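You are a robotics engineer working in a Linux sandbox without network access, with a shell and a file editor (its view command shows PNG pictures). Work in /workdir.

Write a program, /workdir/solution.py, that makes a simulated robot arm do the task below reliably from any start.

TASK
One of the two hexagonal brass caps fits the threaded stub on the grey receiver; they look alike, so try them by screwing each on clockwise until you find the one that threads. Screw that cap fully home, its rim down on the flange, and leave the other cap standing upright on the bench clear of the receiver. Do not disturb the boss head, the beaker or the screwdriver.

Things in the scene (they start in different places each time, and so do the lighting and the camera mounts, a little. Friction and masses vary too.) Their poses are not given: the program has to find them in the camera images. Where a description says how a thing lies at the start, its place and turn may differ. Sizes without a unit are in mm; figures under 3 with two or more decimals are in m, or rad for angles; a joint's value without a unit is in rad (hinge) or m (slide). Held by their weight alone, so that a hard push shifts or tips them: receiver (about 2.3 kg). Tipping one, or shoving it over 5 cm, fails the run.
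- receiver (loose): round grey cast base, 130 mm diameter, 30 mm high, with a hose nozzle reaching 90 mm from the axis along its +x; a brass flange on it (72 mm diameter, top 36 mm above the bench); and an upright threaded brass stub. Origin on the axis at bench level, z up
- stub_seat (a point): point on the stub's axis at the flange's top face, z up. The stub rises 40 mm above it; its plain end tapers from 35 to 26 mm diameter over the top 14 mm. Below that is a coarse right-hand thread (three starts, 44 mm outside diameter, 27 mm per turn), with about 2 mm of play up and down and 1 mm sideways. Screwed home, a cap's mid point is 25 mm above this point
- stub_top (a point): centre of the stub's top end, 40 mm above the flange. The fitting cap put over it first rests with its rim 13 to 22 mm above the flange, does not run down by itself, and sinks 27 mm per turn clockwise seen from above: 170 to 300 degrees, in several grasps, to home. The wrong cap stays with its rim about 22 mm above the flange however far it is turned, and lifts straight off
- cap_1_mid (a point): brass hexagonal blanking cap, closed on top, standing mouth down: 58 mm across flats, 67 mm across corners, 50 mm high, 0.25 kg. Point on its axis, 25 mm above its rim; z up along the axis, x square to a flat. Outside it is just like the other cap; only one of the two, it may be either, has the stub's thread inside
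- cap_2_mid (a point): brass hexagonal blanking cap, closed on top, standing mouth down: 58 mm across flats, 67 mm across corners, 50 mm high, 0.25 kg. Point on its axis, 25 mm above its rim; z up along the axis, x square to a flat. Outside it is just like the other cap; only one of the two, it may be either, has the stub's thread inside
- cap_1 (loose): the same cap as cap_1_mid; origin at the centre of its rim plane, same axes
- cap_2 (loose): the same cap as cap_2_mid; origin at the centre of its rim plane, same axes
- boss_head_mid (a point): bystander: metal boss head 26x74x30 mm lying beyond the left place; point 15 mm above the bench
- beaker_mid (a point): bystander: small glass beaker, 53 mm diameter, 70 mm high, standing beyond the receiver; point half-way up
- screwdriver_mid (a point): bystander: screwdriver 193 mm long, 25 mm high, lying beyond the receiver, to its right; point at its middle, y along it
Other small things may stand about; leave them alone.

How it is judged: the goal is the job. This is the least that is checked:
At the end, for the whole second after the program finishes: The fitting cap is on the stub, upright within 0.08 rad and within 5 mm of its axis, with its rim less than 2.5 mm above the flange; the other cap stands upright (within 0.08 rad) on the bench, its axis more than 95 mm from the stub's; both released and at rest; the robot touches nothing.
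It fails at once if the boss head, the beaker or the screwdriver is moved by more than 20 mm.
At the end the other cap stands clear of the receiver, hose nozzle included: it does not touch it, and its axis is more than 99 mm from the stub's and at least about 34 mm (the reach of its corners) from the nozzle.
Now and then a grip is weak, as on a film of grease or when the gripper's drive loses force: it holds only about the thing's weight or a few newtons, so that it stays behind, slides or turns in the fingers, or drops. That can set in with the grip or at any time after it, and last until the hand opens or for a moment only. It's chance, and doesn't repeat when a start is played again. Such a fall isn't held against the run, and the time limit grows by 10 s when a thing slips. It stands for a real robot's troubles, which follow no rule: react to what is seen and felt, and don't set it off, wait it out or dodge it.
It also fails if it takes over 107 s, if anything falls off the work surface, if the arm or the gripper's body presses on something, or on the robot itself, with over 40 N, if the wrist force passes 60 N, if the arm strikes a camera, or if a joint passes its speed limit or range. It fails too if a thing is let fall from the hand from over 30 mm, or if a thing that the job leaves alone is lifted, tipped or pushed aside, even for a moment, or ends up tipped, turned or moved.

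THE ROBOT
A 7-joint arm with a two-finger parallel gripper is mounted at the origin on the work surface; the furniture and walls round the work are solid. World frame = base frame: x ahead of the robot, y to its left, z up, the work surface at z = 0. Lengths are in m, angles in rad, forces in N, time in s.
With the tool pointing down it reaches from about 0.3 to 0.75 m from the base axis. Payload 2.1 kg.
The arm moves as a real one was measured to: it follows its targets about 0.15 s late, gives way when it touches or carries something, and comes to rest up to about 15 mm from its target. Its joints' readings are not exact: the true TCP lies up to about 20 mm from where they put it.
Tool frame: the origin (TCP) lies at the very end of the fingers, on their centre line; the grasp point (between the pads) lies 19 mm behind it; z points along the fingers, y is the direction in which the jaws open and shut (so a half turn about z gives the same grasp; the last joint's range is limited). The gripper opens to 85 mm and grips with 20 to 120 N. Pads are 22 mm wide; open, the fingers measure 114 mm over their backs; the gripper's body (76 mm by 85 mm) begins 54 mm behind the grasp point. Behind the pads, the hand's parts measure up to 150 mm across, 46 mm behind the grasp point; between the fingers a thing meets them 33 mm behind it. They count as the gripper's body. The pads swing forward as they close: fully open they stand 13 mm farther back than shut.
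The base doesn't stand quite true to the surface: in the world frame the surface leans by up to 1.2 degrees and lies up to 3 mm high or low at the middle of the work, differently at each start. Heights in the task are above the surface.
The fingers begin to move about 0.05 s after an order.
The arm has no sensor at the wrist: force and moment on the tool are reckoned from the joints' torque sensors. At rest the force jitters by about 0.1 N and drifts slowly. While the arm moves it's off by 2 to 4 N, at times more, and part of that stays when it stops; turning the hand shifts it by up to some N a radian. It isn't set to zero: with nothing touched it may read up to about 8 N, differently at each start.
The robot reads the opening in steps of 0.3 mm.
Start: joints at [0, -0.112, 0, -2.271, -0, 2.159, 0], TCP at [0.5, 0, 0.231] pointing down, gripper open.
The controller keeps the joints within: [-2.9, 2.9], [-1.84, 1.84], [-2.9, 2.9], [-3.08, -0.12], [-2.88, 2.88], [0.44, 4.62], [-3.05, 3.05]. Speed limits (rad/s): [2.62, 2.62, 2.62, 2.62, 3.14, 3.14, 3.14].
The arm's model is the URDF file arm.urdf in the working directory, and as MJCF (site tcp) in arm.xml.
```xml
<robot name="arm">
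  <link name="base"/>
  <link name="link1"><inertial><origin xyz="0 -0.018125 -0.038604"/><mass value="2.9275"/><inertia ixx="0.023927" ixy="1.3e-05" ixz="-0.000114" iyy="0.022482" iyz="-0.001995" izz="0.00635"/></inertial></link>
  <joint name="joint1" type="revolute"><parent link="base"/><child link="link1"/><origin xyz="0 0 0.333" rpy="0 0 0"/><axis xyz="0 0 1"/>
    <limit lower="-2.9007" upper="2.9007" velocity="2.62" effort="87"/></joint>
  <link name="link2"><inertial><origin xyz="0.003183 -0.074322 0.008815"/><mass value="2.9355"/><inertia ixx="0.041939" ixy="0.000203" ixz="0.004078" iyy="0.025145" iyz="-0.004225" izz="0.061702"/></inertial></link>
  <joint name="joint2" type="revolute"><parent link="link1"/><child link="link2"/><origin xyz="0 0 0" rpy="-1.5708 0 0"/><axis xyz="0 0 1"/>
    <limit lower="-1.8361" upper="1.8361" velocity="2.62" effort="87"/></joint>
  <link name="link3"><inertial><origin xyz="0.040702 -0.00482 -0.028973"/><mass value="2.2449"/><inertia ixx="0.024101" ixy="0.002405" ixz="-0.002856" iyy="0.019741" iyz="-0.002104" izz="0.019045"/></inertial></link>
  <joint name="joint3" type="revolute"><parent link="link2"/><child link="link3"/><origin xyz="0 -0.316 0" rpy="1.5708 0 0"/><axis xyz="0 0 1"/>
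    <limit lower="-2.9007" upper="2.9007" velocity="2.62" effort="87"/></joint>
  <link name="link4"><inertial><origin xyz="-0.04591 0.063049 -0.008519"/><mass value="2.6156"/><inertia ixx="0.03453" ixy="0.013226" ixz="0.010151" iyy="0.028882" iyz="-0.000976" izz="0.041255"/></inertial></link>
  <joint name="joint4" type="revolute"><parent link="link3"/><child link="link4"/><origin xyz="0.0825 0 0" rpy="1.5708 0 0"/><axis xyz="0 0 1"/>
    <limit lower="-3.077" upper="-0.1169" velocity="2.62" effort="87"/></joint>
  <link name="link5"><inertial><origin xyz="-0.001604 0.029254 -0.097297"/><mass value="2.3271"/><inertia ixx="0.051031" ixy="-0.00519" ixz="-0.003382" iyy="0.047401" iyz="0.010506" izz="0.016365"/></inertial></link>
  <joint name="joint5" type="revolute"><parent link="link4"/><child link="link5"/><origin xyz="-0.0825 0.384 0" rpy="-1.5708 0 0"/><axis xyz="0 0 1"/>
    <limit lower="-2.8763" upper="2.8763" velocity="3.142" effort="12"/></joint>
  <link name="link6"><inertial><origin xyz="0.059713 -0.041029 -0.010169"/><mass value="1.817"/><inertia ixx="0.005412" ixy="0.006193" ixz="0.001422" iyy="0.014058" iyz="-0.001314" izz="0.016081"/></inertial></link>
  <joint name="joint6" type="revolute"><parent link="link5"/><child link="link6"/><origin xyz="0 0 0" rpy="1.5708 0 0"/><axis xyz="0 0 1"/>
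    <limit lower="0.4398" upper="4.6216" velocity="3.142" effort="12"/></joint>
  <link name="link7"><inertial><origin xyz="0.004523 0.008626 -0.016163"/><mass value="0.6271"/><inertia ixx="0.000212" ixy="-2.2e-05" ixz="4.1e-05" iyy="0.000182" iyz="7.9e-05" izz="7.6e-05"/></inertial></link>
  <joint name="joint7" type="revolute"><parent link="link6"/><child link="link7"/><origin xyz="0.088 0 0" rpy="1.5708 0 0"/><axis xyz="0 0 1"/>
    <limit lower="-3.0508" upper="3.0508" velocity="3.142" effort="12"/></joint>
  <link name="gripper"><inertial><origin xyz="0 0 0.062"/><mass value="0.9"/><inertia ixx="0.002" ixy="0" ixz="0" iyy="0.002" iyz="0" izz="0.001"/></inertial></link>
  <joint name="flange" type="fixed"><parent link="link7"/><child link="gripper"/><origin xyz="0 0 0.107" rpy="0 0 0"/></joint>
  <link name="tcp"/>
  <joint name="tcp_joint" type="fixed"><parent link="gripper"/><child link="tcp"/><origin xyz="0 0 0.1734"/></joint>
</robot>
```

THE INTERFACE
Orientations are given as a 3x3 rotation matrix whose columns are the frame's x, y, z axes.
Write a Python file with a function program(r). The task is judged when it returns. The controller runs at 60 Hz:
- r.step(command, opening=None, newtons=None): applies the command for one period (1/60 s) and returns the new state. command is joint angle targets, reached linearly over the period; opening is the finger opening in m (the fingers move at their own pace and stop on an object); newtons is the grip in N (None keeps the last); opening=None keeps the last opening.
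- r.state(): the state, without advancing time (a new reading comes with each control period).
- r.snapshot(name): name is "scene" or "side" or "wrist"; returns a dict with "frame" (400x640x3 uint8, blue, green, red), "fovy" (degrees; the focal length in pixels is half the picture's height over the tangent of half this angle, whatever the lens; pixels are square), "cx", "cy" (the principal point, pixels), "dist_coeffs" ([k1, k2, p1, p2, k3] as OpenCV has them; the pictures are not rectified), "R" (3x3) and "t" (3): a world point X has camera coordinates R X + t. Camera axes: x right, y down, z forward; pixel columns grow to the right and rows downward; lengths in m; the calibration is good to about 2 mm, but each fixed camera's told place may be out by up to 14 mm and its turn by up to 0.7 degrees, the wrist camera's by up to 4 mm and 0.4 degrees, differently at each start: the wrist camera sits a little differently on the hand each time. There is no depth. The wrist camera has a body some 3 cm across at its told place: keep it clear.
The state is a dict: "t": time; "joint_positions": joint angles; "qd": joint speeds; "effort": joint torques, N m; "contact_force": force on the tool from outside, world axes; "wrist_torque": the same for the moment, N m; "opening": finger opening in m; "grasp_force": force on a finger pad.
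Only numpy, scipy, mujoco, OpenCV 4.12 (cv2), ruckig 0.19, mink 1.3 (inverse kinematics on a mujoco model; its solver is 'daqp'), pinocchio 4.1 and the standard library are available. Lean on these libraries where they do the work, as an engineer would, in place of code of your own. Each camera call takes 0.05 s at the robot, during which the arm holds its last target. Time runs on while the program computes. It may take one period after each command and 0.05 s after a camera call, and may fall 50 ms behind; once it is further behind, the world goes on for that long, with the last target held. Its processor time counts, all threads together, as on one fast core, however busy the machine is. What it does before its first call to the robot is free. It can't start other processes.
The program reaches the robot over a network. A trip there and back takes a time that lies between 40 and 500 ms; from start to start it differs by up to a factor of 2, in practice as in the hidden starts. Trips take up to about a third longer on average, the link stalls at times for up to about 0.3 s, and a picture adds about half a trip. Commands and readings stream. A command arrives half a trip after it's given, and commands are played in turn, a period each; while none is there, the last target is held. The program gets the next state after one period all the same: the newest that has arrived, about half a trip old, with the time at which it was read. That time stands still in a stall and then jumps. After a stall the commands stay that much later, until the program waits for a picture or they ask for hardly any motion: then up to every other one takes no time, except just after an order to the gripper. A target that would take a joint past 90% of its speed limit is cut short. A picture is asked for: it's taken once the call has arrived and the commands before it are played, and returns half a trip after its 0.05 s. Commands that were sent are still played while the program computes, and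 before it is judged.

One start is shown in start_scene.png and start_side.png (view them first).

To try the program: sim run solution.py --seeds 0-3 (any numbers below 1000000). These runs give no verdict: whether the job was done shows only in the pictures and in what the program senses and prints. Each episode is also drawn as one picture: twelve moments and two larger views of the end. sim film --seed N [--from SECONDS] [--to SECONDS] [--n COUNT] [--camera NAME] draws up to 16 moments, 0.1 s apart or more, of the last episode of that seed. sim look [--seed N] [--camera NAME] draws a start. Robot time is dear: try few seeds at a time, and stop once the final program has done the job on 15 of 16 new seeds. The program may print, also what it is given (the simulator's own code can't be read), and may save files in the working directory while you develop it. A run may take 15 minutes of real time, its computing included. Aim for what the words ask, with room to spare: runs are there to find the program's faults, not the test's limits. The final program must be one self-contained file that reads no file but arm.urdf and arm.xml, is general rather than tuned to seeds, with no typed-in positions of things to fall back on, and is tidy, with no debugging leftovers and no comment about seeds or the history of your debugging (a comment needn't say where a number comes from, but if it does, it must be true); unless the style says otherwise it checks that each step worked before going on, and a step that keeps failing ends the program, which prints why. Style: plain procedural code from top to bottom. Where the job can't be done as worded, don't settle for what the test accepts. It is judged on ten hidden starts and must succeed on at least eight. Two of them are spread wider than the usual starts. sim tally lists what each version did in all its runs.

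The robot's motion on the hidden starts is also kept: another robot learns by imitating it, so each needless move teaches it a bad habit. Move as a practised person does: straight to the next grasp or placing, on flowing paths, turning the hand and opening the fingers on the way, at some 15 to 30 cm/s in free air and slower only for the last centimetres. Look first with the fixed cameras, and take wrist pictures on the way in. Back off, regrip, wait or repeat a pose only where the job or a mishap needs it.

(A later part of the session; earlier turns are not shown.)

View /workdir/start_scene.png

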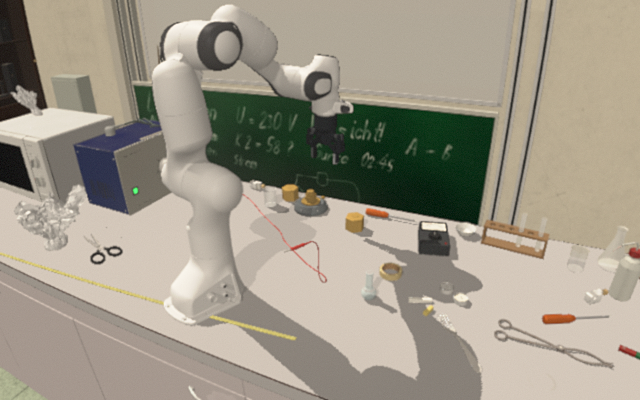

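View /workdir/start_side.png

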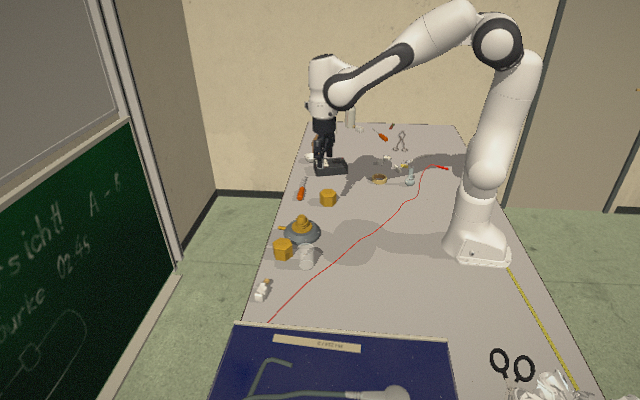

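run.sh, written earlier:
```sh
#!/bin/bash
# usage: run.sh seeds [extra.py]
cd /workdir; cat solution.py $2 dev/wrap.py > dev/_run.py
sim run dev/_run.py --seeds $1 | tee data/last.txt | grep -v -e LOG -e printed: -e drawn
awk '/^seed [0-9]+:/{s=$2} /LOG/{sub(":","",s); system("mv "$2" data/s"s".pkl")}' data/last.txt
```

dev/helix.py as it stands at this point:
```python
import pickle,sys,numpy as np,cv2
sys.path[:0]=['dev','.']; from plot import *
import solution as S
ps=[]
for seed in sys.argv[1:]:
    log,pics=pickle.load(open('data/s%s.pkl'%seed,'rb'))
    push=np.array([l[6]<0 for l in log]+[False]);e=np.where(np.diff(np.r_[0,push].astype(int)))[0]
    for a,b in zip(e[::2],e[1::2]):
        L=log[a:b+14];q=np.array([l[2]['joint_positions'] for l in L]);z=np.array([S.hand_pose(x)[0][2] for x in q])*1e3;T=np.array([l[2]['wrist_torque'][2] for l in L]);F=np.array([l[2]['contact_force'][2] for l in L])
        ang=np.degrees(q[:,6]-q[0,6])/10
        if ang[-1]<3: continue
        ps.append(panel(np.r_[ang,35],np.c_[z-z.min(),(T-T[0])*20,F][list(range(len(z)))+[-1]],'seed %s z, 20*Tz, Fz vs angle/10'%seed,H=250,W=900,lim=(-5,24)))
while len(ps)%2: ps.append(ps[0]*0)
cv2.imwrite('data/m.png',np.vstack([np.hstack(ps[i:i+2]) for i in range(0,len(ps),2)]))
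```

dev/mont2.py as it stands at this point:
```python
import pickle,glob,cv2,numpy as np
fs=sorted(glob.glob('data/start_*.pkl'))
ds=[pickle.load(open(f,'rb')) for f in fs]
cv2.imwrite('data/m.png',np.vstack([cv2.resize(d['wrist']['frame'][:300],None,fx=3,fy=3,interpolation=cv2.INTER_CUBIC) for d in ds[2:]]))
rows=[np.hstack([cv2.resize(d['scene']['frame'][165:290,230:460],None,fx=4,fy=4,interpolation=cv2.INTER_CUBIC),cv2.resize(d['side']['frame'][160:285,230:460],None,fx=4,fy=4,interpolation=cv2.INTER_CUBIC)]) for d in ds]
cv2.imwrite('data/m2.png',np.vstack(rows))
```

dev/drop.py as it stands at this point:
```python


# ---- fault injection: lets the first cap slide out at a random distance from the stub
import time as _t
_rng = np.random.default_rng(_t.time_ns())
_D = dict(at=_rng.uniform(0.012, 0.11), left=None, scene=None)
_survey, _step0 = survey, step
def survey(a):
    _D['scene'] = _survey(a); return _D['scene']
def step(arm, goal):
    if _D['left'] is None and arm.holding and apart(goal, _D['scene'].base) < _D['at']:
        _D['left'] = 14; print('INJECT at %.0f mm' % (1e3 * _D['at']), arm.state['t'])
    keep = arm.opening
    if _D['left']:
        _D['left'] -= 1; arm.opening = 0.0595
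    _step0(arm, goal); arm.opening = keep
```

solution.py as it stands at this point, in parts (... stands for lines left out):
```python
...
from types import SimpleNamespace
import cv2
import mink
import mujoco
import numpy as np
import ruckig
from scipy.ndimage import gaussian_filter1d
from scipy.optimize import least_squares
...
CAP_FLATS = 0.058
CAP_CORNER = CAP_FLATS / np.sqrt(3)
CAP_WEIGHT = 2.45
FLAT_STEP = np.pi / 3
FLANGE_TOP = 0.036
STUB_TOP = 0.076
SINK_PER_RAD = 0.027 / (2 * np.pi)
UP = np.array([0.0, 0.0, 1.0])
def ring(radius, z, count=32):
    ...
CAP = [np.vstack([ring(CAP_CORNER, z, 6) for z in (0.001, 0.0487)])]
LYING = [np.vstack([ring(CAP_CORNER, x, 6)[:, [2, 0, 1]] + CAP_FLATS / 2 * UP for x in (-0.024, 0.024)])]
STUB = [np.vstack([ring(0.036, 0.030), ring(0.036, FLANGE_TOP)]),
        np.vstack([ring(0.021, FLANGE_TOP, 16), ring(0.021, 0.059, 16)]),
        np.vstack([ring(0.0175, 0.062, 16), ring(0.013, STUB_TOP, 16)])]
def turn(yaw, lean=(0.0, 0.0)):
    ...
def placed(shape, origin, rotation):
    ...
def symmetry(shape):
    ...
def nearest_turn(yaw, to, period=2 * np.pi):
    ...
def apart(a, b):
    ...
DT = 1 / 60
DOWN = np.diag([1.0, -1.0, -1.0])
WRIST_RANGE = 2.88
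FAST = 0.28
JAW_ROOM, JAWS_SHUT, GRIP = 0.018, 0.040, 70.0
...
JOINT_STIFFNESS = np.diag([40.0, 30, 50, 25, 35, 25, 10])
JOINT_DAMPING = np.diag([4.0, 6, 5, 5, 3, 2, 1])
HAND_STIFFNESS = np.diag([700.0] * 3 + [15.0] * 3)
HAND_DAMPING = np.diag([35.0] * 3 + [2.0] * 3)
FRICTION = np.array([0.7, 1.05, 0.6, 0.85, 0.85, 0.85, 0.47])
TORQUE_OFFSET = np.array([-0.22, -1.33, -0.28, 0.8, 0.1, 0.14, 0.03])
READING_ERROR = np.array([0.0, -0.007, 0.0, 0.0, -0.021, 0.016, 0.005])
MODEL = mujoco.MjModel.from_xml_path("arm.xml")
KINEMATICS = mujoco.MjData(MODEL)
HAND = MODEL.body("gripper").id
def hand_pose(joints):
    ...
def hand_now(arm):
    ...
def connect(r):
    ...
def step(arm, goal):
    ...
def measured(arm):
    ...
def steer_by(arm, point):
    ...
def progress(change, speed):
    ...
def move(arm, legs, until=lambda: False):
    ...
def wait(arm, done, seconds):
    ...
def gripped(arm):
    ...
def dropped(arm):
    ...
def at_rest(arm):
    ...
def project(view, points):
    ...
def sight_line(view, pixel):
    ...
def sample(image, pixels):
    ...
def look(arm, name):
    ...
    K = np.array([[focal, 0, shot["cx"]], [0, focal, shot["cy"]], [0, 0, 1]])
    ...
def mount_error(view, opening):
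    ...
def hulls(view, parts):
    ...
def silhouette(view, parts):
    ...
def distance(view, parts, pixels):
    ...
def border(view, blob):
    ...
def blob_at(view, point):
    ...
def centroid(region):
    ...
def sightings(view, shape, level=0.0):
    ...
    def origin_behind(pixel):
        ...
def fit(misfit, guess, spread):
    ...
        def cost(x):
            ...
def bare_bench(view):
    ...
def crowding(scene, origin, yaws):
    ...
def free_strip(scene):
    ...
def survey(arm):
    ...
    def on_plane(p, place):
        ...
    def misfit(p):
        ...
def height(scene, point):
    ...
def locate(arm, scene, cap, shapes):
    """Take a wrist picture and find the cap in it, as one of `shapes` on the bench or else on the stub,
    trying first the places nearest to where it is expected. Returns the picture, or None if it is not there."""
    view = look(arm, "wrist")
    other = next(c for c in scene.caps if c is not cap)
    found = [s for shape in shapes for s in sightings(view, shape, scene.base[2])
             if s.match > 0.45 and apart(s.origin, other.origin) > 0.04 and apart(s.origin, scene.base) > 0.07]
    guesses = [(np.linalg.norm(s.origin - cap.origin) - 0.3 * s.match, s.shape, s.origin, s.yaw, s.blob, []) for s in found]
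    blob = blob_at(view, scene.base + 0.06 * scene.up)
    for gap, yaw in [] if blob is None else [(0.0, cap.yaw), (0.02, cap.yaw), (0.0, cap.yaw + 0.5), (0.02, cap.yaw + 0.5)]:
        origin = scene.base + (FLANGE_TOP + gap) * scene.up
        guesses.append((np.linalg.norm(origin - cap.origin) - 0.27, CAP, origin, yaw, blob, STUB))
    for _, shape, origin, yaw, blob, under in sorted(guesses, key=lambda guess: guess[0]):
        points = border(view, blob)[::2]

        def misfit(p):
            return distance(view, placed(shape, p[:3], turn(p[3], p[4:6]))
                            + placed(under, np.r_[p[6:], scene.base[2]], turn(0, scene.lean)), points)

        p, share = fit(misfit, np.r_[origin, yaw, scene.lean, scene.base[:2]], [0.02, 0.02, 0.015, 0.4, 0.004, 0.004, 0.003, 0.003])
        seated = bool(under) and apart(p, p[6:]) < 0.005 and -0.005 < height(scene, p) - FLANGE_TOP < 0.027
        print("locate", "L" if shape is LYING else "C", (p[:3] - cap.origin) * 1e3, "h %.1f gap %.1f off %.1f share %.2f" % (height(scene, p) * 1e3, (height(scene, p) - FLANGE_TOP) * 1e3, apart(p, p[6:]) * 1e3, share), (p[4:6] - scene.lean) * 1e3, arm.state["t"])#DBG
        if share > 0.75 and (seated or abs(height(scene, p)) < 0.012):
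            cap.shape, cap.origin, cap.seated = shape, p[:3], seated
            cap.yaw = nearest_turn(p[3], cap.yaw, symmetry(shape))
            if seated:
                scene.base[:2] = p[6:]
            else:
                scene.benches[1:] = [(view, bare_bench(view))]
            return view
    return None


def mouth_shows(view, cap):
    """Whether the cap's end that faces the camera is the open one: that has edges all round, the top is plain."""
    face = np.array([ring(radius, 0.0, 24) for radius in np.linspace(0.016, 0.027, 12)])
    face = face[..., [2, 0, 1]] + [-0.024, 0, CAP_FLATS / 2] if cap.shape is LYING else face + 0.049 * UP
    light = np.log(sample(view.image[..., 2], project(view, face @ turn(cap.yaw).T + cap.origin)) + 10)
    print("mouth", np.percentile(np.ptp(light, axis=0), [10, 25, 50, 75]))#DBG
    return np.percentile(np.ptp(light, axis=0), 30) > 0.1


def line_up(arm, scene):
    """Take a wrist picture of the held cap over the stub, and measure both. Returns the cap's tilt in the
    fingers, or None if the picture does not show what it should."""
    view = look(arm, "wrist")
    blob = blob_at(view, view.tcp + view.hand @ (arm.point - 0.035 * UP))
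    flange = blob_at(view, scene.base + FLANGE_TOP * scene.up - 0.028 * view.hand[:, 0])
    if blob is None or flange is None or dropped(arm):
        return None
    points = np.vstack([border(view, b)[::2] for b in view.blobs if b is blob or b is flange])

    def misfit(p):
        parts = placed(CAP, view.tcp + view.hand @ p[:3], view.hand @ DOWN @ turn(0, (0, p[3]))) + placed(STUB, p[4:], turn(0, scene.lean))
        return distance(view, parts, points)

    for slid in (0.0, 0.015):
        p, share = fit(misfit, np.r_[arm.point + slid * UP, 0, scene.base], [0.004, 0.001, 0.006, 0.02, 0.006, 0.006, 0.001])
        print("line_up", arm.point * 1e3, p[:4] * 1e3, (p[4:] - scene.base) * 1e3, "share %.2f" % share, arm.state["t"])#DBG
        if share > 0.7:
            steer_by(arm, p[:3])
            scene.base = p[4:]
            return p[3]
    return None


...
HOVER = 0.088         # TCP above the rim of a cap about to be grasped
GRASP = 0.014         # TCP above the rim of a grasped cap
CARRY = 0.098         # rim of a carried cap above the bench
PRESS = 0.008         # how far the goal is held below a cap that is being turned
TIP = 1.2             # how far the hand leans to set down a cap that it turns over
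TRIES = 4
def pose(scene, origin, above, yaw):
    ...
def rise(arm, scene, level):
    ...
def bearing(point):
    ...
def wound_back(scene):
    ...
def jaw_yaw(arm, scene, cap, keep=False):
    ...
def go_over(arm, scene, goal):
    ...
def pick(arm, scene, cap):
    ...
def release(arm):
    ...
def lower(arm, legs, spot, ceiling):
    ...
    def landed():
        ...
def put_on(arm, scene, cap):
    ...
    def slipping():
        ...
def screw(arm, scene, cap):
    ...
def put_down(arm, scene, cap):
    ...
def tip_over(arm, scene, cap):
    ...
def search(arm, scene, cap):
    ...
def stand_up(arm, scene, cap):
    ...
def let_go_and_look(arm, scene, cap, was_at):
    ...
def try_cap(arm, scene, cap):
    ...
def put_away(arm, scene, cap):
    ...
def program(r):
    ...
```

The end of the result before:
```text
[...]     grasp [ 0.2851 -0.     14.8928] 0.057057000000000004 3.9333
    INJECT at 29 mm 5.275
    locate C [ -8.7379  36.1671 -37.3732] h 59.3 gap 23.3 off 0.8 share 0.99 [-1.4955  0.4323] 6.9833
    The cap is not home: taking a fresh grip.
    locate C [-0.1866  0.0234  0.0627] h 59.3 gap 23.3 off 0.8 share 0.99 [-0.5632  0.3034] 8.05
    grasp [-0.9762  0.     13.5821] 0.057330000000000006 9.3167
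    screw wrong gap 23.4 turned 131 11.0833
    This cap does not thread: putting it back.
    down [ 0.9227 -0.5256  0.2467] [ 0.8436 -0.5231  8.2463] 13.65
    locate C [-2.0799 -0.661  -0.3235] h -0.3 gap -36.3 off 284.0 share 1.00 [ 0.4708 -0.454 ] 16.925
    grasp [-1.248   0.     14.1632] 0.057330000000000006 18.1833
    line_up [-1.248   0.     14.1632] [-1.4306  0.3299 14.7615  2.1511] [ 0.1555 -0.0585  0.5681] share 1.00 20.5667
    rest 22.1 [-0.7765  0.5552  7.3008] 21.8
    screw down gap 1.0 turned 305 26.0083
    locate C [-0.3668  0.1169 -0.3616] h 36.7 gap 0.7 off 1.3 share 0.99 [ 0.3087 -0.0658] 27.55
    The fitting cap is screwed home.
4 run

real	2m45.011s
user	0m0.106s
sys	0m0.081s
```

```bash
cd /workdir; python3 - <<'E'
s=open('solution.py').read()
s=s.replace('if share > 0.75 and (seated or abs(height(scene, p)) < 0.012):','if share > 0.75 and (seated if under else abs(height(scene, p)) < 0.012):')
s=s.replace('0.02, 0.006, 0.006, 0.001])','0.02, 0.006, 0.006, ZS])').replace('TRIES = 4','TRIES = 4\nZS = 0.001')
open('solution.py','w').write(s)
E
cat > dev/replay.py <<'E'
import sys,pickle,numpy as np,io,contextlib,copy,cv2
sys.path[:0]=['dev','.']
import solution as S
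np.set_printoptions(precision=2,suppress=True,linewidth=170)
class Rep:
    def __init__(s,pics): s.pics=pics;s.i=0;s.cur=pics[0]
    def state(s): return s.cur['state']
    def snapshot(s,n): s.cur=s.pics[s.i];s.i+=1;return s.cur
def quiet(f,*a):
    with contextlib.redirect_stdout(io.StringIO()): return f(*a)
def start(seed):
    log,pics=pickle.load(open('data/s%s.pkl'%seed,'rb'));r=Rep(pics);arm=S.connect(r);return log,pics,r,arm,quiet(S.survey,arm)
E
cat > dev/zb.py <<'E'
from replay import *
for seed in sys.argv[1:]:
    log,pics,r,arm,sc0=start(seed)
    for i,d in enumerate(pics):
        if d['by']!='line_up':continue
        ks=[k for k in range(d['k'],len(log)) if log[k][6]<0]
        if not ks: continue
        k=ks[0]
        while log[k+1][6]<0:k+=1
        out=[]
        for S.ZS in (.0003,.001,.002,.005):
            sc=copy.copy(sc0);r.i=i;arm.point=log[d['k']-1][5].copy();quiet(S.line_up,arm,sc)
            arm.state=log[k][2];out.append((S.height(sc,S.measured(arm))-.036)*1e3)
        print(seed,np.array(out))
E
python3 dev/zb.py 2 3 4 5 11
cat > dev/fall.py <<'E'
from replay import *
for seed in sys.argv[1:]:
    log,pics,r,arm,sc=start(seed);cap=sc.caps[0];cap.origin=sc.base+[0,0,.1];print(seed)
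    for i in (4,5):
        r.i=i;v=S.locate(arm,sc,cap,[S.CAP,S.LYING])
        if v: print('   ->',cap.shape is S.LYING,cap.origin,S.mouth_shows(v,cap))
        if pics[i+1]['name']!='wrist':break
E
python3 dev/fall.py 6 7 8 9 10 12 13
```

```text
2 [ 2.2   1.65  0.55 -0.69]
3 [21.39 21.35 21.3  21.26]
3 [ 0.03 -0.03 -0.1  -0.15]
4 [22.43 22.1  21.54 21.07]
4 [ 1.07  0.67  0.12 -0.36]
5 [ 1.03  0.55 -0.29 -1.31]
6
locate C [  -5.05    2.43 -108.66] h -8.7 gap -44.7 off 2.2 share 0.99 [0.11 0.28] 7.1083
locate C [  -5.75    2.4  -109.96] h -10.0 gap -46.0 off 2.9 share 0.98 [0.19 0.31] 7.1083
locate C [  -5.7     3.69 -111.22] h -11.2 gap -47.2 off 3.3 share 0.98 [0.12 0.2 ] 7.1083
locate C [  -4.48    4.51 -109.98] h -10.0 gap -46.0 off 2.9 share 0.98 [0.17 0.19] 7.1083
7
locate C [  -4.85    0.76 -106.44] h -6.4 gap -42.4 off 1.2 share 0.98 [0.22 0.31] 6.6
locate C [  -3.9    -0.07 -104.49] h -4.5 gap -40.5 off 0.3 share 0.96 [-0.05  0.35] 6.6
locate C [  -5.38    0.96 -108.36] h -8.3 gap -44.3 off 1.7 share 0.98 [0.04 0.26] 6.6
locate C [  -7.17   -0.13 -111.86] h -11.8 gap -47.8 off 3.0 share 1.00 [0.04 0.28] 6.6
locate L [ 34.12 227.17 -84.31] h 13.7 gap -22.3 off 229.7 share 0.56 [-0.2  -0.49] 6.6
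locate C [ 30.15 242.48 -92.66] h 5.2 gap -30.8 off 244.3 share 0.57 [-0.14  0.35] 6.6
8
locate C [  -3.22    1.73 -107.44] h -7.4 gap -43.4 off 1.7 share 0.99 [0.13 0.35] 5.8
locate C [  -2.66    1.12 -105.03] h -5.0 gap -41.0 off 0.9 share 0.97 [0.13 0.26] 5.8
locate C [  -3.71    2.2  -110.26] h -10.3 gap -46.3 off 2.4 share 0.99 [0.14 0.22] 5.8
locate C [  -4.15    2.03 -109.85] h -9.8 gap -45.8 off 2.6 share 1.00 [0.15 0.19] 5.8
locate C [ 20.56 -82.22 -75.7 ] h 24.6 gap -11.4 off 84.7 share 0.58 [0.54 1.07] 5.8
locate L [ 19.16 -86.18 -85.2 ] h 15.2 gap -20.8 off 88.3 share 0.39 [-0.1  -0.07] 5.8
locate C [  -3.07    1.17 -107.22] h -7.2 gap -43.2 off 1.3 share 0.99 [0.17 0.34] 6.5
locate C [  -2.83    0.89 -106.25] h -6.2 gap -42.2 off 1.0 share 0.98 [0.19 0.28] 6.5
locate C [  -3.56    1.54 -108.97] h -9.0 gap -45.0 off 1.9 share 1.00 [0.18 0.2 ] 6.5
locate C [  -4.44    1.24 -110.51] h -10.5 gap -46.5 off 2.6 share 1.00 [0.14 0.24] 6.5
locate L [ -11.19 -199.06  -94.1 ] h 7.0 gap -29.0 off 199.4 share 0.85 [-0.01 -3.11] 6.5
mouth [0.   0.   0.02 0.03]
   -> True [ 0.43 -0.29  0.01] False
9
locate C [  -3.08   -0.95 -104.82] h -4.9 gap -40.9 off 0.8 share 0.97 [0.08 0.32] 6.8583
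locate C [  -3.69    0.15 -107.05] h -7.1 gap -43.1 off 1.3 share 0.98 [0.16 0.32] 6.8583
locate C [  -4.66   -0.43 -108.92] h -9.0 gap -45.0 off 2.2 share 0.99 [0.08 0.2 ] 6.8583
locate C [  -4.      0.61 -108.71] h -8.8 gap -44.8 off 1.8 share 0.98 [-0.01  0.27] 6.8583
locate C [ -1.82 131.94 -98.81] h 2.2 gap -33.8 off 132.0 share 0.81 [0.62 1.27] 6.8583
mouth [0.1  0.37 0.71 0.82]
   -> False [0.54 0.15 0.  ] True
locate C [5.43 9.8  1.55] h 3.9 gap -32.1 off 141.8 share 0.85 [ 0.17 -0.48] 7.6917
mouth [0.19 0.65 0.78 0.8 ]
   -> False [0.55 0.16 0.  ] True
10
locate C [  -2.25    2.64 -105.84] h -5.9 gap -41.9 off 1.5 share 0.94 [0.06 0.31] 6.9417
locate C [  -2.41    2.   -106.64] h -6.7 gap -42.7 off 1.1 share 0.95 [0.18 0.34] 6.9417
locate C [  -3.19    0.86 -107.94] h -8.0 gap -44.0 off 1.8 share 0.96 [0.12 0.23] 6.9417
locate C [  -2.63    1.92 -107.5 ] h -7.5 gap -43.5 off 1.3 share 0.96 [0.12 0.21] 6.9417
locate L [-51.39  77.34 -74.81] h 24.7 gap -11.3 off 92.9 share 0.58 [-0.53  0.3 ] 6.9417
locate C [-72.34  92.39 -98.22] h 1.1 gap -34.9 off 117.3 share 1.00 [ 0.64 -0.26] 6.9417
mouth [0.02 0.03 0.04 0.07]
   -> False [0.41 0.15 0.01] False
locate L [ 4.35 -2.82 -7.05] h -5.9 gap -41.9 off 112.5 share 0.43 [ 0.02 -0.18] 8.2333
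locate C [ 0.8  -0.75  1.1 ] h 2.2 gap -33.8 off 116.3 share 1.00 [ 0.07 -0.21] 8.2333
mouth [0.03 0.04 0.05 0.06]
   -> False [0.41 0.15 0.01] False
12
locate C [  -4.44   -0.12 -106.04] h -6.0 gap -42.0 off 0.7 share 0.97 [0.09 0.33] 6.95
locate C [  -4.97    0.23 -107.2 ] h -7.1 gap -43.1 off 1.1 share 0.99 [-0.07  0.33] 6.95
locate C [  -4.8     1.56 -107.62] h -7.5 gap -43.5 off 1.5 share 0.97 [-0.01  0.29] 6.95
locate C [  -5.88   -1.21 -109.41] h -9.4 gap -45.4 off 2.5 share 0.98 [0.05 0.27] 6.95
locate C [ 33.48 129.27 -95.03] h 6.4 gap -29.6 off 133.5 share 0.99 [ 2.02 -0.71] 6.95
mouth [0.   0.52 0.83 0.9 ]
   -> False [0.52 0.25 0.  ] True
locate C [ 3.34 14.14 -0.32] h 6.3 gap -29.7 off 148.1 share 1.00 [ 0.73 -1.8 ] 7.9417
mouth [0.01 0.43 0.85 0.91]
   -> False [0.52 0.26 0.  ] True
13
locate C [  -2.07   -0.41 -105.85] h -5.9 gap -41.9 off 0.9 share 0.97 [0.04 0.37] 6.225
locate C [  -2.96   -1.25 -107.41] h -7.4 gap -43.4 off 1.4 share 0.98 [-0.    0.39] 6.225
locate C [  -3.86   -1.79 -109.42] h -9.5 gap -45.5 off 2.4 share 0.98 [0.03 0.24] 6.225
locate C [  -4.01   -0.75 -109.21] h -9.3 gap -45.3 off 2.5 share 0.99 [-0.05  0.24] 6.225
locate L [-74.35 246.98 -96.97] h 0.9 gap -35.1 off 257.9 share 0.75 [-0.07 -0.3 ] 6.225
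locate C [ -88.36  278.7  -110.51] h -12.9 gap -48.9 off 292.4 share 0.34 [0.01 0.23] 6.225
```

```bash
cd /workdir; sed -i 's/, ZS\])/, 0.002])/; /^ZS = /d' solution.py; python3 - <<'E'
import pickle,cv2,numpy as np
ims=[]
for s in (8,9,10):
    pics=pickle.load(open('data/s%d.pkl'%s,'rb'))[1]
    ims.append(np.hstack([pics[i]['frame'] for i in (4,5,6)]))
cv2.imwrite('data/m.png',np.vstack(ims))
E
```

View /workdir/data/m.png

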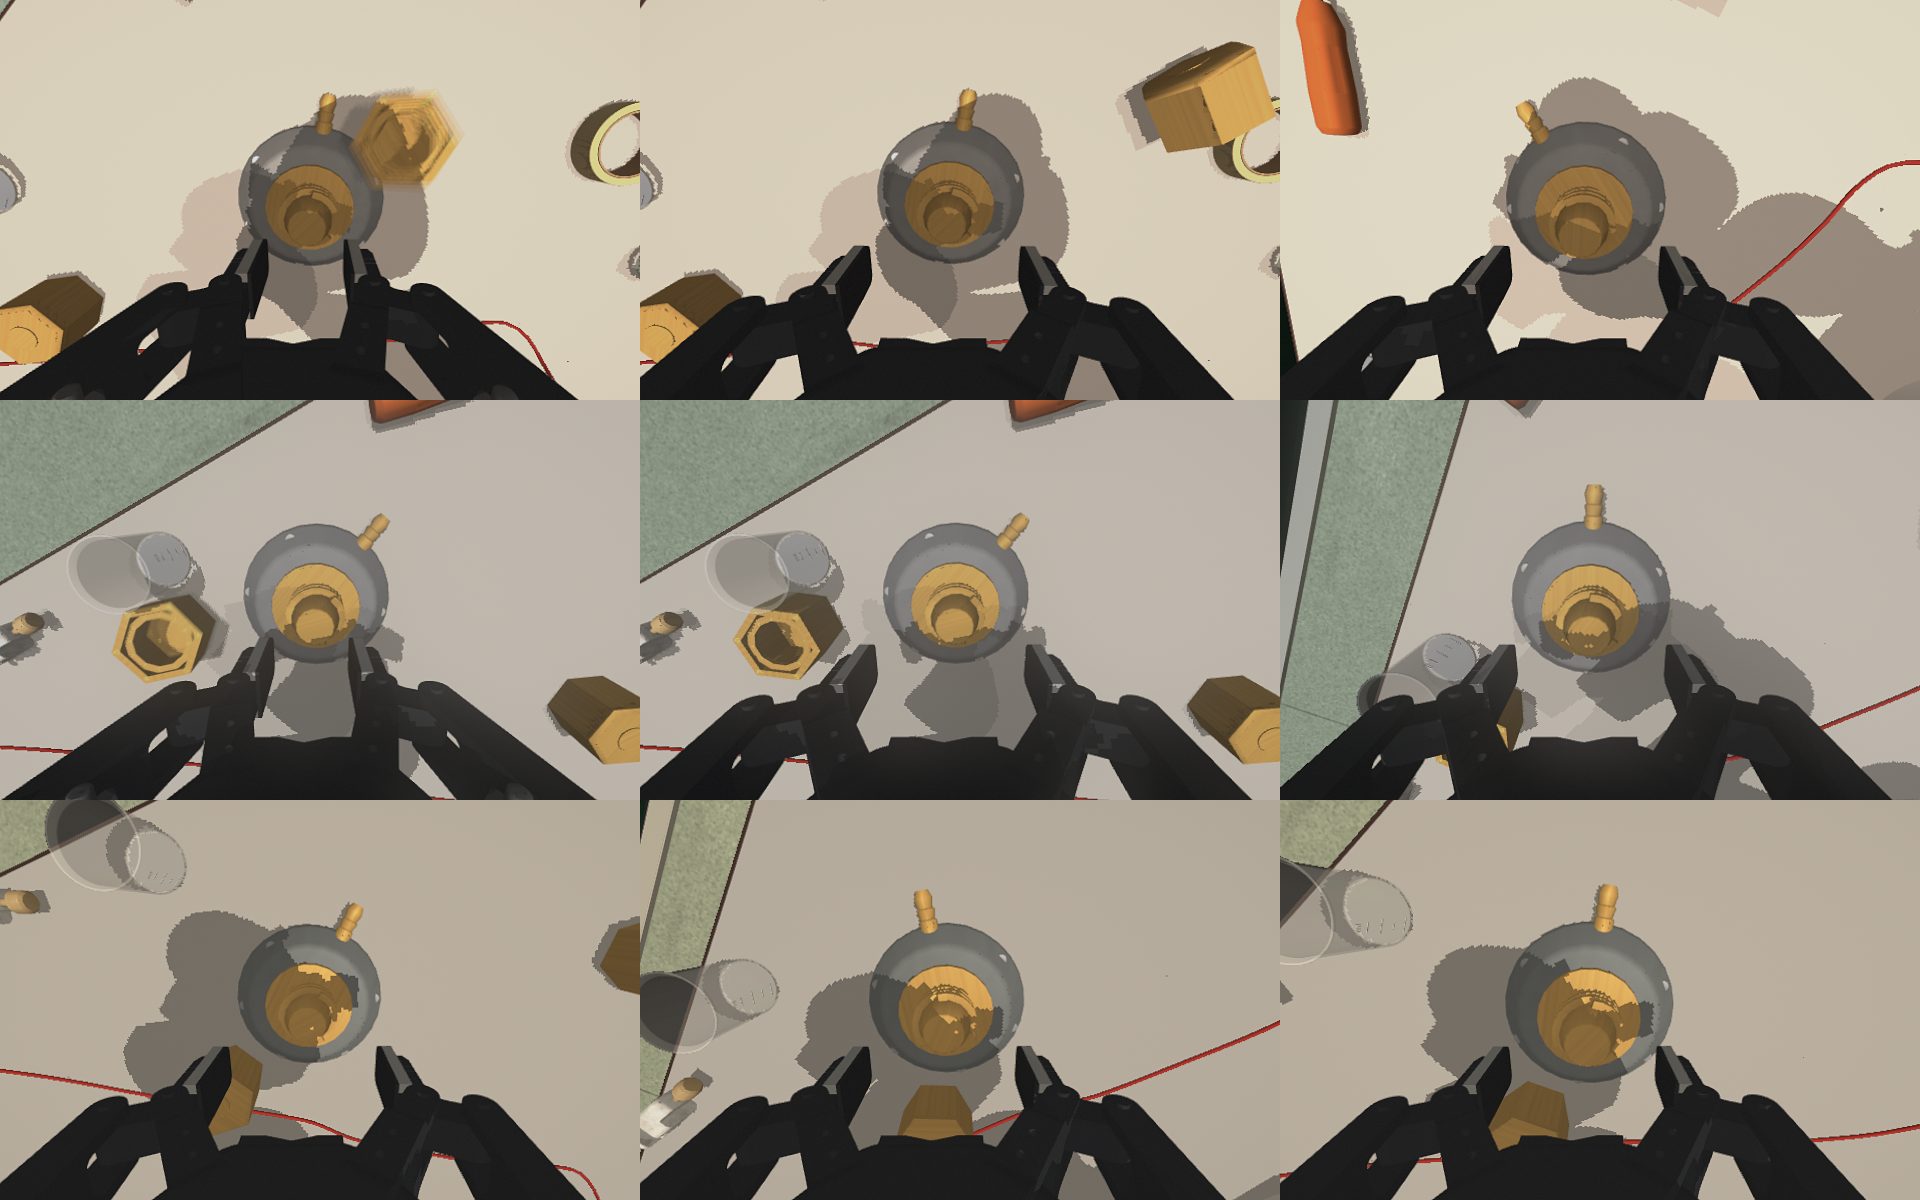

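```bash
cd /workdir; sed -i 's/axis=0), 30) > 0.1$/axis=0), 30) > 0.13/' solution.py; sed -i 's/uniform(0.012, 0.11)/uniform(0.04, 0.09)/' dev/drop.py; time dev/run.sh 9-12 dev/drop.py | grep -v -e survey -e 'gap -4[0-9]'
```

```text
seed 9: ran (65.84 s, 0.52 s of it while the program computed)
  peaks (forces smoothed over 0.04 s; joint_speed as a share of its limit): {'wrist_N': 21.68, 'joint_speed': 0.68}
    locate C [-1.2996 -0.9589  1.859 ] h 1.8 gap -34.2 off 182.6 share 1.00 [-0.1463 -0.5642] 2.7
    grasp [-1.333   0.     14.5621] 0.057057000000000004 4.0
    INJECT at 80 mm 5.5667
    locate L [-27.8249 184.6766 -90.6825] h 10.3 gap -25.7 off 212.7 share 0.36 [ 0.0355 -0.0525] 7.1917
    locate C [-40.4673 197.6298 -98.3909] h 2.5 gap -33.5 off 227.5 share 0.82 [-0.0118  0.0694] 7.1917
    locate C [-0.4083 -0.2659  2.9015] h 5.4 gap -30.6 off 227.3 share 0.99 [ 0.0076 -0.5045] 9.2
    mouth [0.111  0.3318 0.3565 0.6006]
    The cap has fallen over: turning it.
    locate C [-0.4855  0.1039 -0.4166] h 5.0 gap -31.0 off 227.5 share 1.00 [ 0.0958 -1.2941] 10.5667
    grasp [-0.9299  0.     13.8851] 0.057330000000000006 11.8833
    tip [ 0.4     0.12   -0.0004] -1.5707963267948966 [0.402  0.1176 0.0414] 0.056784 15.9083
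    locate L [ -7.3151 -19.3762 -36.2622] h 4.1 gap -31.9 off 167.6 share 1.00 [ 2.9311 -0.0343] 19.6083
    locate L [-0.367  -0.5979 -1.1597] h 2.9 gap -33.1 off 167.6 share 1.00 [ 1.145  -0.0557] 20.6417
    mouth [0.0166 0.0213 0.0412 0.1235]
    The cap has fallen over: turning it.
    locate L [0.1152 0.587  1.4621] h 4.4 gap -31.6 off 167.8 share 0.99 [3.9529 0.8347] 21.8
    grasp [ 0.3326  0.     15.344 ] 0.06388200000000001 23.1333
    tip [ 0.4     0.12   -0.0004] -1.5707963267948966 [0.4029 0.1175 0.0325] 0.063336 27.35
    locate C [  3.07    -0.1457 -29.6774] h 2.1 gap -33.9 off 168.3 share 0.95 [-0.1744 -1.9975] 31.1083
    locate C [-0.2879 -0.1642 -0.3603] h 1.7 gap -34.3 off 168.4 share 1.00 [ 0.6405 -1.3545] 32.2333
    mouth [0.0168 0.0227 0.0395 0.0875]
    The cap is not home: taking a fresh grip.
    locate C [-0.2278 -0.3794 -0.2388] h 1.5 gap -34.5 off 168.4 share 1.00 [ 0.3707 -0.4751] 34.225
    grasp [-0.8273 -0.     14.707 ] 0.057330000000000006 35.5417
    line_up [-0.8273 -0.     14.707 ] [-0.7583  0.0026 15.4681  6.0032] [-2.3451 -0.7298  1.4429] share 0.99 37.9833
    rest 21.9 [0.0245 0.232  9.961 ] 39.3333
    screw wrong gap 21.6 turned 135 41.1167
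    This cap does not thread: putting it back.
    down [-0.0161  1.0118  0.0235] [0.0949 1.0729 8.0225] 43.825
    locate C [ 0.988  -0.9068  1.3951] h -0.0 gap -36.0 off 295.8 share 1.00 [-0.4349 -0.4177] 47.1167
    grasp [-0.359  -0.     14.5025] 0.057330000000000006 48.4083
    down [ 2.1138 -1.7499 -4.5987] [ 2.2248 -1.6888  3.4003] 50.075
    locate C [-0.5988  0.1146  4.712 ] h 0.1 gap -35.9 off 296.3 share 1.00 [-0.8928 -0.4438] 51.6333
    The cap is not home: taking a fresh grip.
    locate C [ 0.1211 -0.3737  0.0353] h 0.2 gap -35.8 off 296.5 share 1.00 [-0.4884 -0.6094] 53.025
    grasp [ 0.1816  0.     14.2254] 0.057057000000000004 54.3333
    line_up [ 0.1816  0.     14.2254] [ 0.2139 -0.2033 14.881  10.785 ] [ 0.1641 -0.0262  0.2602] share 0.98 56.725
    rest 17.8 [-0.0701  0.5795 12.7988] 58.4167
    screw down gap -0.2 turned 262 62.5
    locate C [-0.6656  0.0825  0.2158] h 36.0 gap 0.0 off 2.0 share 0.95 [-0.0648 -0.3917] 64.325
    The fitting cap is screwed home.
seed 10: ran (75.84 s, 0.61 s of it while the program computed)
  peaks (forces smoothed over 0.04 s; joint_speed as a share of its limit): {'wrist_N': 21.98, 'joint_speed': 0.73}
    locate C [-0.632   0.7906  1.8181] h 1.8 gap -34.2 off 153.3 share 1.00 [ 1.0824 -0.482 ] 2.55
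    grasp [-1.248  -0.     14.6229] 0.057057000000000004 3.7917
    down [ 1.9946  1.5087 -3.2202] [2.0566 1.497  4.7795] 5.5333
    locate C [-0.2864 -1.0957  3.0351] h 1.6 gap -34.4 off 153.5 share 1.00 [ 0.9723 -0.5985] 7.0583
    The cap is not home: taking a fresh grip.
    locate C [0.0182 0.3022 0.107 ] h 1.7 gap -34.3 off 153.8 share 1.00 [ 1.5515 -1.6221] 8.4333
    grasp [ 0.0098 -0.     14.21  ] 0.057057000000000004 9.675
    INJECT at 55 mm 10.7167
    locate C [ 23.4126 116.1369 -94.2095] h 4.6 gap -31.4 off 142.5 share 1.00 [ 0.1086 -0.1571] 12.4417
    locate C [-0.4768 -0.1185  0.0008] h 4.6 gap -31.4 off 142.3 share 1.00 [1.8942 0.5084] 14.1583
    mouth [0.0338 0.1447 0.2026 0.3075]
    The cap has fallen over: turning it.
    locate C [ 0.0363  0.0198 -0.0191] h 4.6 gap -31.4 off 142.3 share 1.00 [2.3373 0.5364] 14.8917
    grasp [-1.075  -0.     13.6596] 0.057330000000000006 16.1333
    tip [ 0.38   -0.2     0.0037] 1.5707963267948966 [ 0.3818 -0.1978  0.0449] 0.056784 19.8583
    locate L [  9.5136  15.3229 -22.4851] h 18.3 gap -17.7 off 256.4 share 0.47 [-1.0911  1.7016] 23.35
    locate C [ 11.8789  17.5696 -33.1712] h 7.7 gap -28.3 off 253.5 share 0.53 [0.6901 0.2909] 23.35
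    locate L [ 14.5738  20.637  -39.7303] h 1.1 gap -34.9 off 249.7 share 1.00 [0.2868 0.2016] 25.5
    locate L [-0.099  -0.3256 -0.5098] h 0.6 gap -35.4 off 250.1 share 0.99 [-0.6745  0.397 ] 27.3917
    mouth [0.0658 0.0785 0.1331 0.1812]
    The cap has fallen over: turning it.
    locate L [-0.1459 -0.1755  0.8303] h 1.4 gap -34.6 off 250.3 share 1.00 [1.8604 0.3936] 28.6083
    grasp [-0.5496  0.     15.3641] 0.06388200000000001 29.9417
    tip [ 0.38   -0.2     0.0037] 1.5707963267948966 [ 0.3818 -0.198   0.0387] 0.063609 34.0333
    locate C [  1.2371  10.7148 -32.1544] h 2.4 gap -33.6 off 263.8 share 1.00 [-0.0927 -0.4715] 37.6833
    locate C [-0.156  -0.0807  0.405 ] h 2.8 gap -33.2 off 263.9 share 1.00 [ 1.2774 -1.509 ] 38.7667
    mouth [0.0347 0.1347 0.2063 0.354 ]
    The cap has fallen over: turning it.
    locate C [-0.0472 -0.0884  0.0815] h 2.9 gap -33.1 off 264.0 share 1.00 [ 1.6185 -1.5918] 39.5083
    grasp [-0.1989 -0.     14.3943] 0.056784 40.7583
    tip [ 0.38   -0.2     0.0037] 1.5707963267948966 [ 0.3817 -0.1979  0.0445] 0.056784 44.5083
    locate L [ 10.268   15.4535 -24.1975] h 16.2 gap -19.8 off 256.2 share 0.47 [-1.359  1.813] 47.9917
    locate C [ 13.0368  18.0163 -35.3471] h 5.1 gap -30.9 off 252.8 share 0.57 [0.4613 0.0677] 47.9917
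    locate L [ 15.4846  19.8981 -39.4607] h 1.0 gap -35.0 off 250.2 share 1.00 [0.3606 0.1441] 50.225
    locate L [-0.0664 -0.2011 -0.369 ] h 0.6 gap -35.4 off 250.5 share 0.99 [-0.7158  0.3507] 52.1583
    mouth [0.0637 0.0734 0.1297 0.18  ]
    The cap has fallen over: turning it.
    locate L [-0.2074 -0.2545  0.8139] h 1.4 gap -34.6 off 250.8 share 1.00 [1.3585 0.408 ] 53.2333
    grasp [-0.7805  0.     14.6387] 0.06470100000000001 54.4833
    tip [ 0.38   -0.2     0.0037] 1.5707963267948966 [ 0.3818 -0.198   0.0387] 0.063609 58.4667
    locate C [  0.9983  10.4564 -32.176 ] h 2.4 gap -33.6 off 264.1 share 1.00 [-0.0857 -0.9884] 61.9917
    locate C [-0.1463 -0.0811  0.4229] h 2.8 gap -33.2 off 264.3 share 1.00 [ 1.3861 -1.4797] 63.0833
    mouth [0.0774 0.1542 0.2138 0.3171]
    The cap has fallen over: turning it.
    locate C [-0.0616 -0.0759  0.0678] h 2.9 gap -33.1 off 264.4 share 1.00 [ 1.6146 -1.4593] 63.8083
    grasp [-0.6612  0.     14.0119] 0.057330000000000006 65.05
    tip [ 0.38   -0.2     0.0037] 1.5707963267948966 [ 0.3817 -0.198   0.0448] 0.056784 68.775
    locate L [ 11.5324  15.1729 -26.2608] h 14.5 gap -21.5 off 256.0 share 0.44 [-1.3487  1.8185] 72.2583
    locate C [ 14.549   17.7645 -37.2927] h 3.5 gap -32.5 off 252.6 share 0.57 [ 0.2099 -1.1572] 72.2583
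    locate L [ 16.8163  19.2701 -39.6417] h 1.2 gap -34.8 off 250.4 share 1.00 [0.3701 0.2176] 74.3667
    Stopped: a fallen cap could not be stood up.
seed 11: ran (58.48 s, 0.47 s of it while the program computed)
  peaks (forces smoothed over 0.04 s; joint_speed as a share of its limit): {'wrist_N': 22.72, 'joint_speed': 0.72}
    locate C [-1.1422 -1.2777  2.6996] h 2.7 gap -33.3 off 158.3 share 1.00 [-0.676   0.1741] 2.6417
    grasp [ 0.2851 -0.     14.8928] 0.057057000000000004 3.9333
    INJECT at 87 mm 4.9917
    locate L [  87.0926 -116.8523 -100.4076] h -1.1 gap -37.1 off 180.2 share 0.36 [0.0473 0.2688] 6.875
    locate C [  94.4298 -120.5023  -93.2913] h 6.0 gap -30.0 off 187.3 share 1.00 [-0.3171 -0.1845] 6.875
    locate C [-0.5378  0.7925 -0.0688] h 5.9 gap -30.1 off 186.3 share 1.00 [-0.6024 -0.3031] 9.0083
    mouth [0.4234 0.4827 0.7817 0.8009]
    The cap has fallen over: turning it.
    locate C [ 0.0157 -0.0188 -0.0665] h 5.8 gap -30.2 off 186.3 share 0.99 [-0.7462 -0.7412] 9.7333
    grasp [ 0.328  -0.     13.4328] 0.057330000000000006 11.0333
    tip [ 0.38    0.04   -0.0018] -1.5707963267948966 [0.3819 0.0369 0.0366] 0.056784 14.9333
    locate L [ -7.0137 -19.1831 -36.3498] h 3.5 gap -32.5 off 168.2 share 1.00 [ 2.1285 -0.0627] 18.5417
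    locate L [-0.2514 -0.5598 -1.1519] h 2.3 gap -33.7 off 168.1 share 1.00 [ 0.6105 -0.1576] 19.5667
    mouth [0.0431 0.0633 0.1249 0.2203]
    The cap has fallen over: turning it.
    locate L [-0.0766  0.4379  1.1569] h 3.5 gap -32.5 off 168.4 share 0.99 [2.6671 0.5415] 20.65
    grasp [-0.1064  0.     14.934 ] 0.06470100000000001 21.925
    tip [ 0.38    0.04   -0.0018] -1.5707963267948966 [0.3824 0.0371 0.0287] 0.063336 26.075
    locate C [  3.9239  -1.9793 -31.6597] h 0.1 gap -35.9 off 169.7 share 0.96 [-0.1179 -2.3641] 29.675
    locate C [-0.4944 -0.1188  0.1691] h 0.3 gap -35.7 off 170.0 share 0.98 [-1.8833 -1.4052] 30.8
    mouth [0.02   0.0243 0.0338 0.0412]
    The cap is not home: taking a fresh grip.
    locate C [-0.3842  0.6146  0.4343] h 0.7 gap -35.3 off 170.7 share 1.00 [ 0.0308 -1.2219] 32.725
    grasp [-1.6289 -0.     15.0494] 0.057057000000000004 33.975
    line_up [-1.6289 -0.     15.0494] [-1.4049  0.1597 15.3316 -4.2763] [-1.6954 -0.5302  1.2557] share 1.00 36.8583
    rest 22.0 [-0.1194  0.6422  8.8864] 38.1167
    screw wrong gap 21.8 turned 131 39.8917
    This cap does not thread: putting it back.
    down [ 0.578  -0.2556  0.1532] [ 0.4989 -0.2531  8.1528] 42.3167
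    locate C [-2.1427 -0.5431 -0.3867] h -1.6 gap -37.6 off 284.0 share 1.00 [ 0.6123 -0.5147] 45.5667
    grasp [-1.9231  0.     14.0376] 0.057330000000000006 46.8833
    line_up [-1.9231  0.     14.0376] [-2.043   0.3522 14.6024  0.6651] [ 0.0186 -0.0303  0.326 ] share 1.00 49.2417
    rest 21.1 [-0.7987  0.5059  7.939 ] 50.5333
    screw down gap -0.0 turned 309 55.1833
    locate C [-0.3305 -0.0144 -0.169 ] h 35.8 gap -0.2 off 1.2 share 0.98 [0.4718 0.1773] 57.0
    The fitting cap is screwed home.
seed 12: ran (61.94 s, 0.59 s of it while the program computed)
  peaks (forces smoothed over 0.04 s; joint_speed as a share of its limit): {'wrist_N': 22.47, 'joint_speed': 0.7}
    locate C [-3.1801  0.0831  2.8886] h 2.9 gap -33.1 off 208.8 share 1.00 [ 0.6785 -2.3164] 3.1333
    grasp [-1.2228  0.     14.0009] 0.057330000000000006 4.375
    INJECT at 55 mm 6.0167
    locate L [ 35.8034 196.664  -81.1255] h 21.8 gap -14.2 off 208.8 share 0.48 [-0.0255 -0.9123] 7.525
    locate C [ 31.608  215.68   -95.6611] h 7.6 gap -28.4 off 226.9 share 1.00 [ 0.1065 -0.9339] 7.525
    locate C [-1.4466  1.066  -0.9994] h 6.6 gap -29.4 off 227.8 share 1.00 [ 1.7011 -1.7869] 9.475
    mouth [0.0401 0.1412 0.4461 0.4884]
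    The cap has fallen over: turning it.
    locate C [-0.0267 -0.0251  0.0896] h 6.7 gap -29.3 off 227.8 share 1.00 [ 1.4993 -1.9042] 10.2417
    grasp [-0.7183  0.     13.6122] 0.057330000000000006 11.5
    tip [ 0.38   -0.04   -0.0006] 1.5707963267948966 [ 0.3815 -0.0369  0.042 ] 0.056784 15.2333
    locate C [ 10.3383  17.1284 -30.5978] h 11.2 gap -24.8 off 165.8 share 0.55 [0.7373 0.6116] 18.8167
    locate L [  8.3986  16.1637 -22.4066] h 19.4 gap -16.6 off 167.6 share 0.41 [-1.0944  1.5574] 18.8167
    locate L [ 14.0525  20.9916 -35.6424] h 6.1 gap -29.9 off 160.5 share 1.00 [0.5694 0.1259] 20.75
    locate L [-1.162  -1.4944 -4.0729] h 2.1 gap -33.9 off 162.4 share 1.00 [-0.0224  0.2844] 22.475
    mouth [0.1894 0.245  0.2934 0.492 ]
    The cap has fallen over: turning it.
    locate L [ 0.9198 -0.622   2.2997] h 4.3 gap -31.7 off 162.4 share 0.98 [-3.9136 -0.9816] 25.0417
    grasp [-0.2228  0.     14.3258] 0.06470100000000001 26.3
    tip [ 0.38   -0.04   -0.0006] 1.5707963267948966 [ 0.3816 -0.037   0.0346] 0.063336 30.6083
    locate C [  0.9559  12.3687 -33.368 ] h 1.0 gap -35.0 off 175.0 share 1.00 [ 0.7438 -2.3803] 34.4
    locate C [ 0.0015 -0.3279  0.026 ] h 1.0 gap -35.0 off 175.3 share 1.00 [ 0.9297 -1.9454] 35.5083
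    mouth [0.0114 0.0279 0.0406 0.114 ]
    The cap is not home: taking a fresh grip.
    locate C [-0.6076  0.0757  0.16  ] h 1.2 gap -34.8 off 175.6 share 1.00 [ 2.2688 -1.5545] 37.0833
    grasp [ 0.1513 -0.     14.5364] 0.057057000000000004 38.4583
    line_up [ 0.1513 -0.     14.5364] [-0.8787 -0.112  14.6603  0.5644] [-3.485   0.0939  1.3158] share 1.00 40.4583
    rest 22.6 [-0.2151  0.0719  9.4708] 41.75
    screw wrong gap 22.5 turned 135 43.5583
    This cap does not thread: putting it back.
    down [1.4031 1.2563 0.6932] [1.3074 1.3709 8.6918] 46.4167
    locate C [0.3753 0.435  0.4136] h -0.9 gap -36.9 off 335.1 share 1.00 [ 1.0247 -1.9701] 50.1167
    grasp [ 0.0485  0.     13.6634] 0.057057000000000004 51.475
    line_up [ 0.0485  0.     13.6634] [-0.3675 -0.1562 13.8679  0.76  ] [0.0572 0.0082 0.7147] share 1.00 54.0583
    rest 13.5 [-0.3546 -0.1024  7.7315] 55.65
    screw down gap 0.0 turned 195 58.8833
    locate C [-0.5067 -0.3332  0.1648] h 36.2 gap 0.2 off 1.7 share 0.93 [ 0.0328 -0.0334] 60.4083
    The fitting cap is screwed home.
4 run

real	4m3.986s
user	0m0.113s
sys	0m0.171s
```

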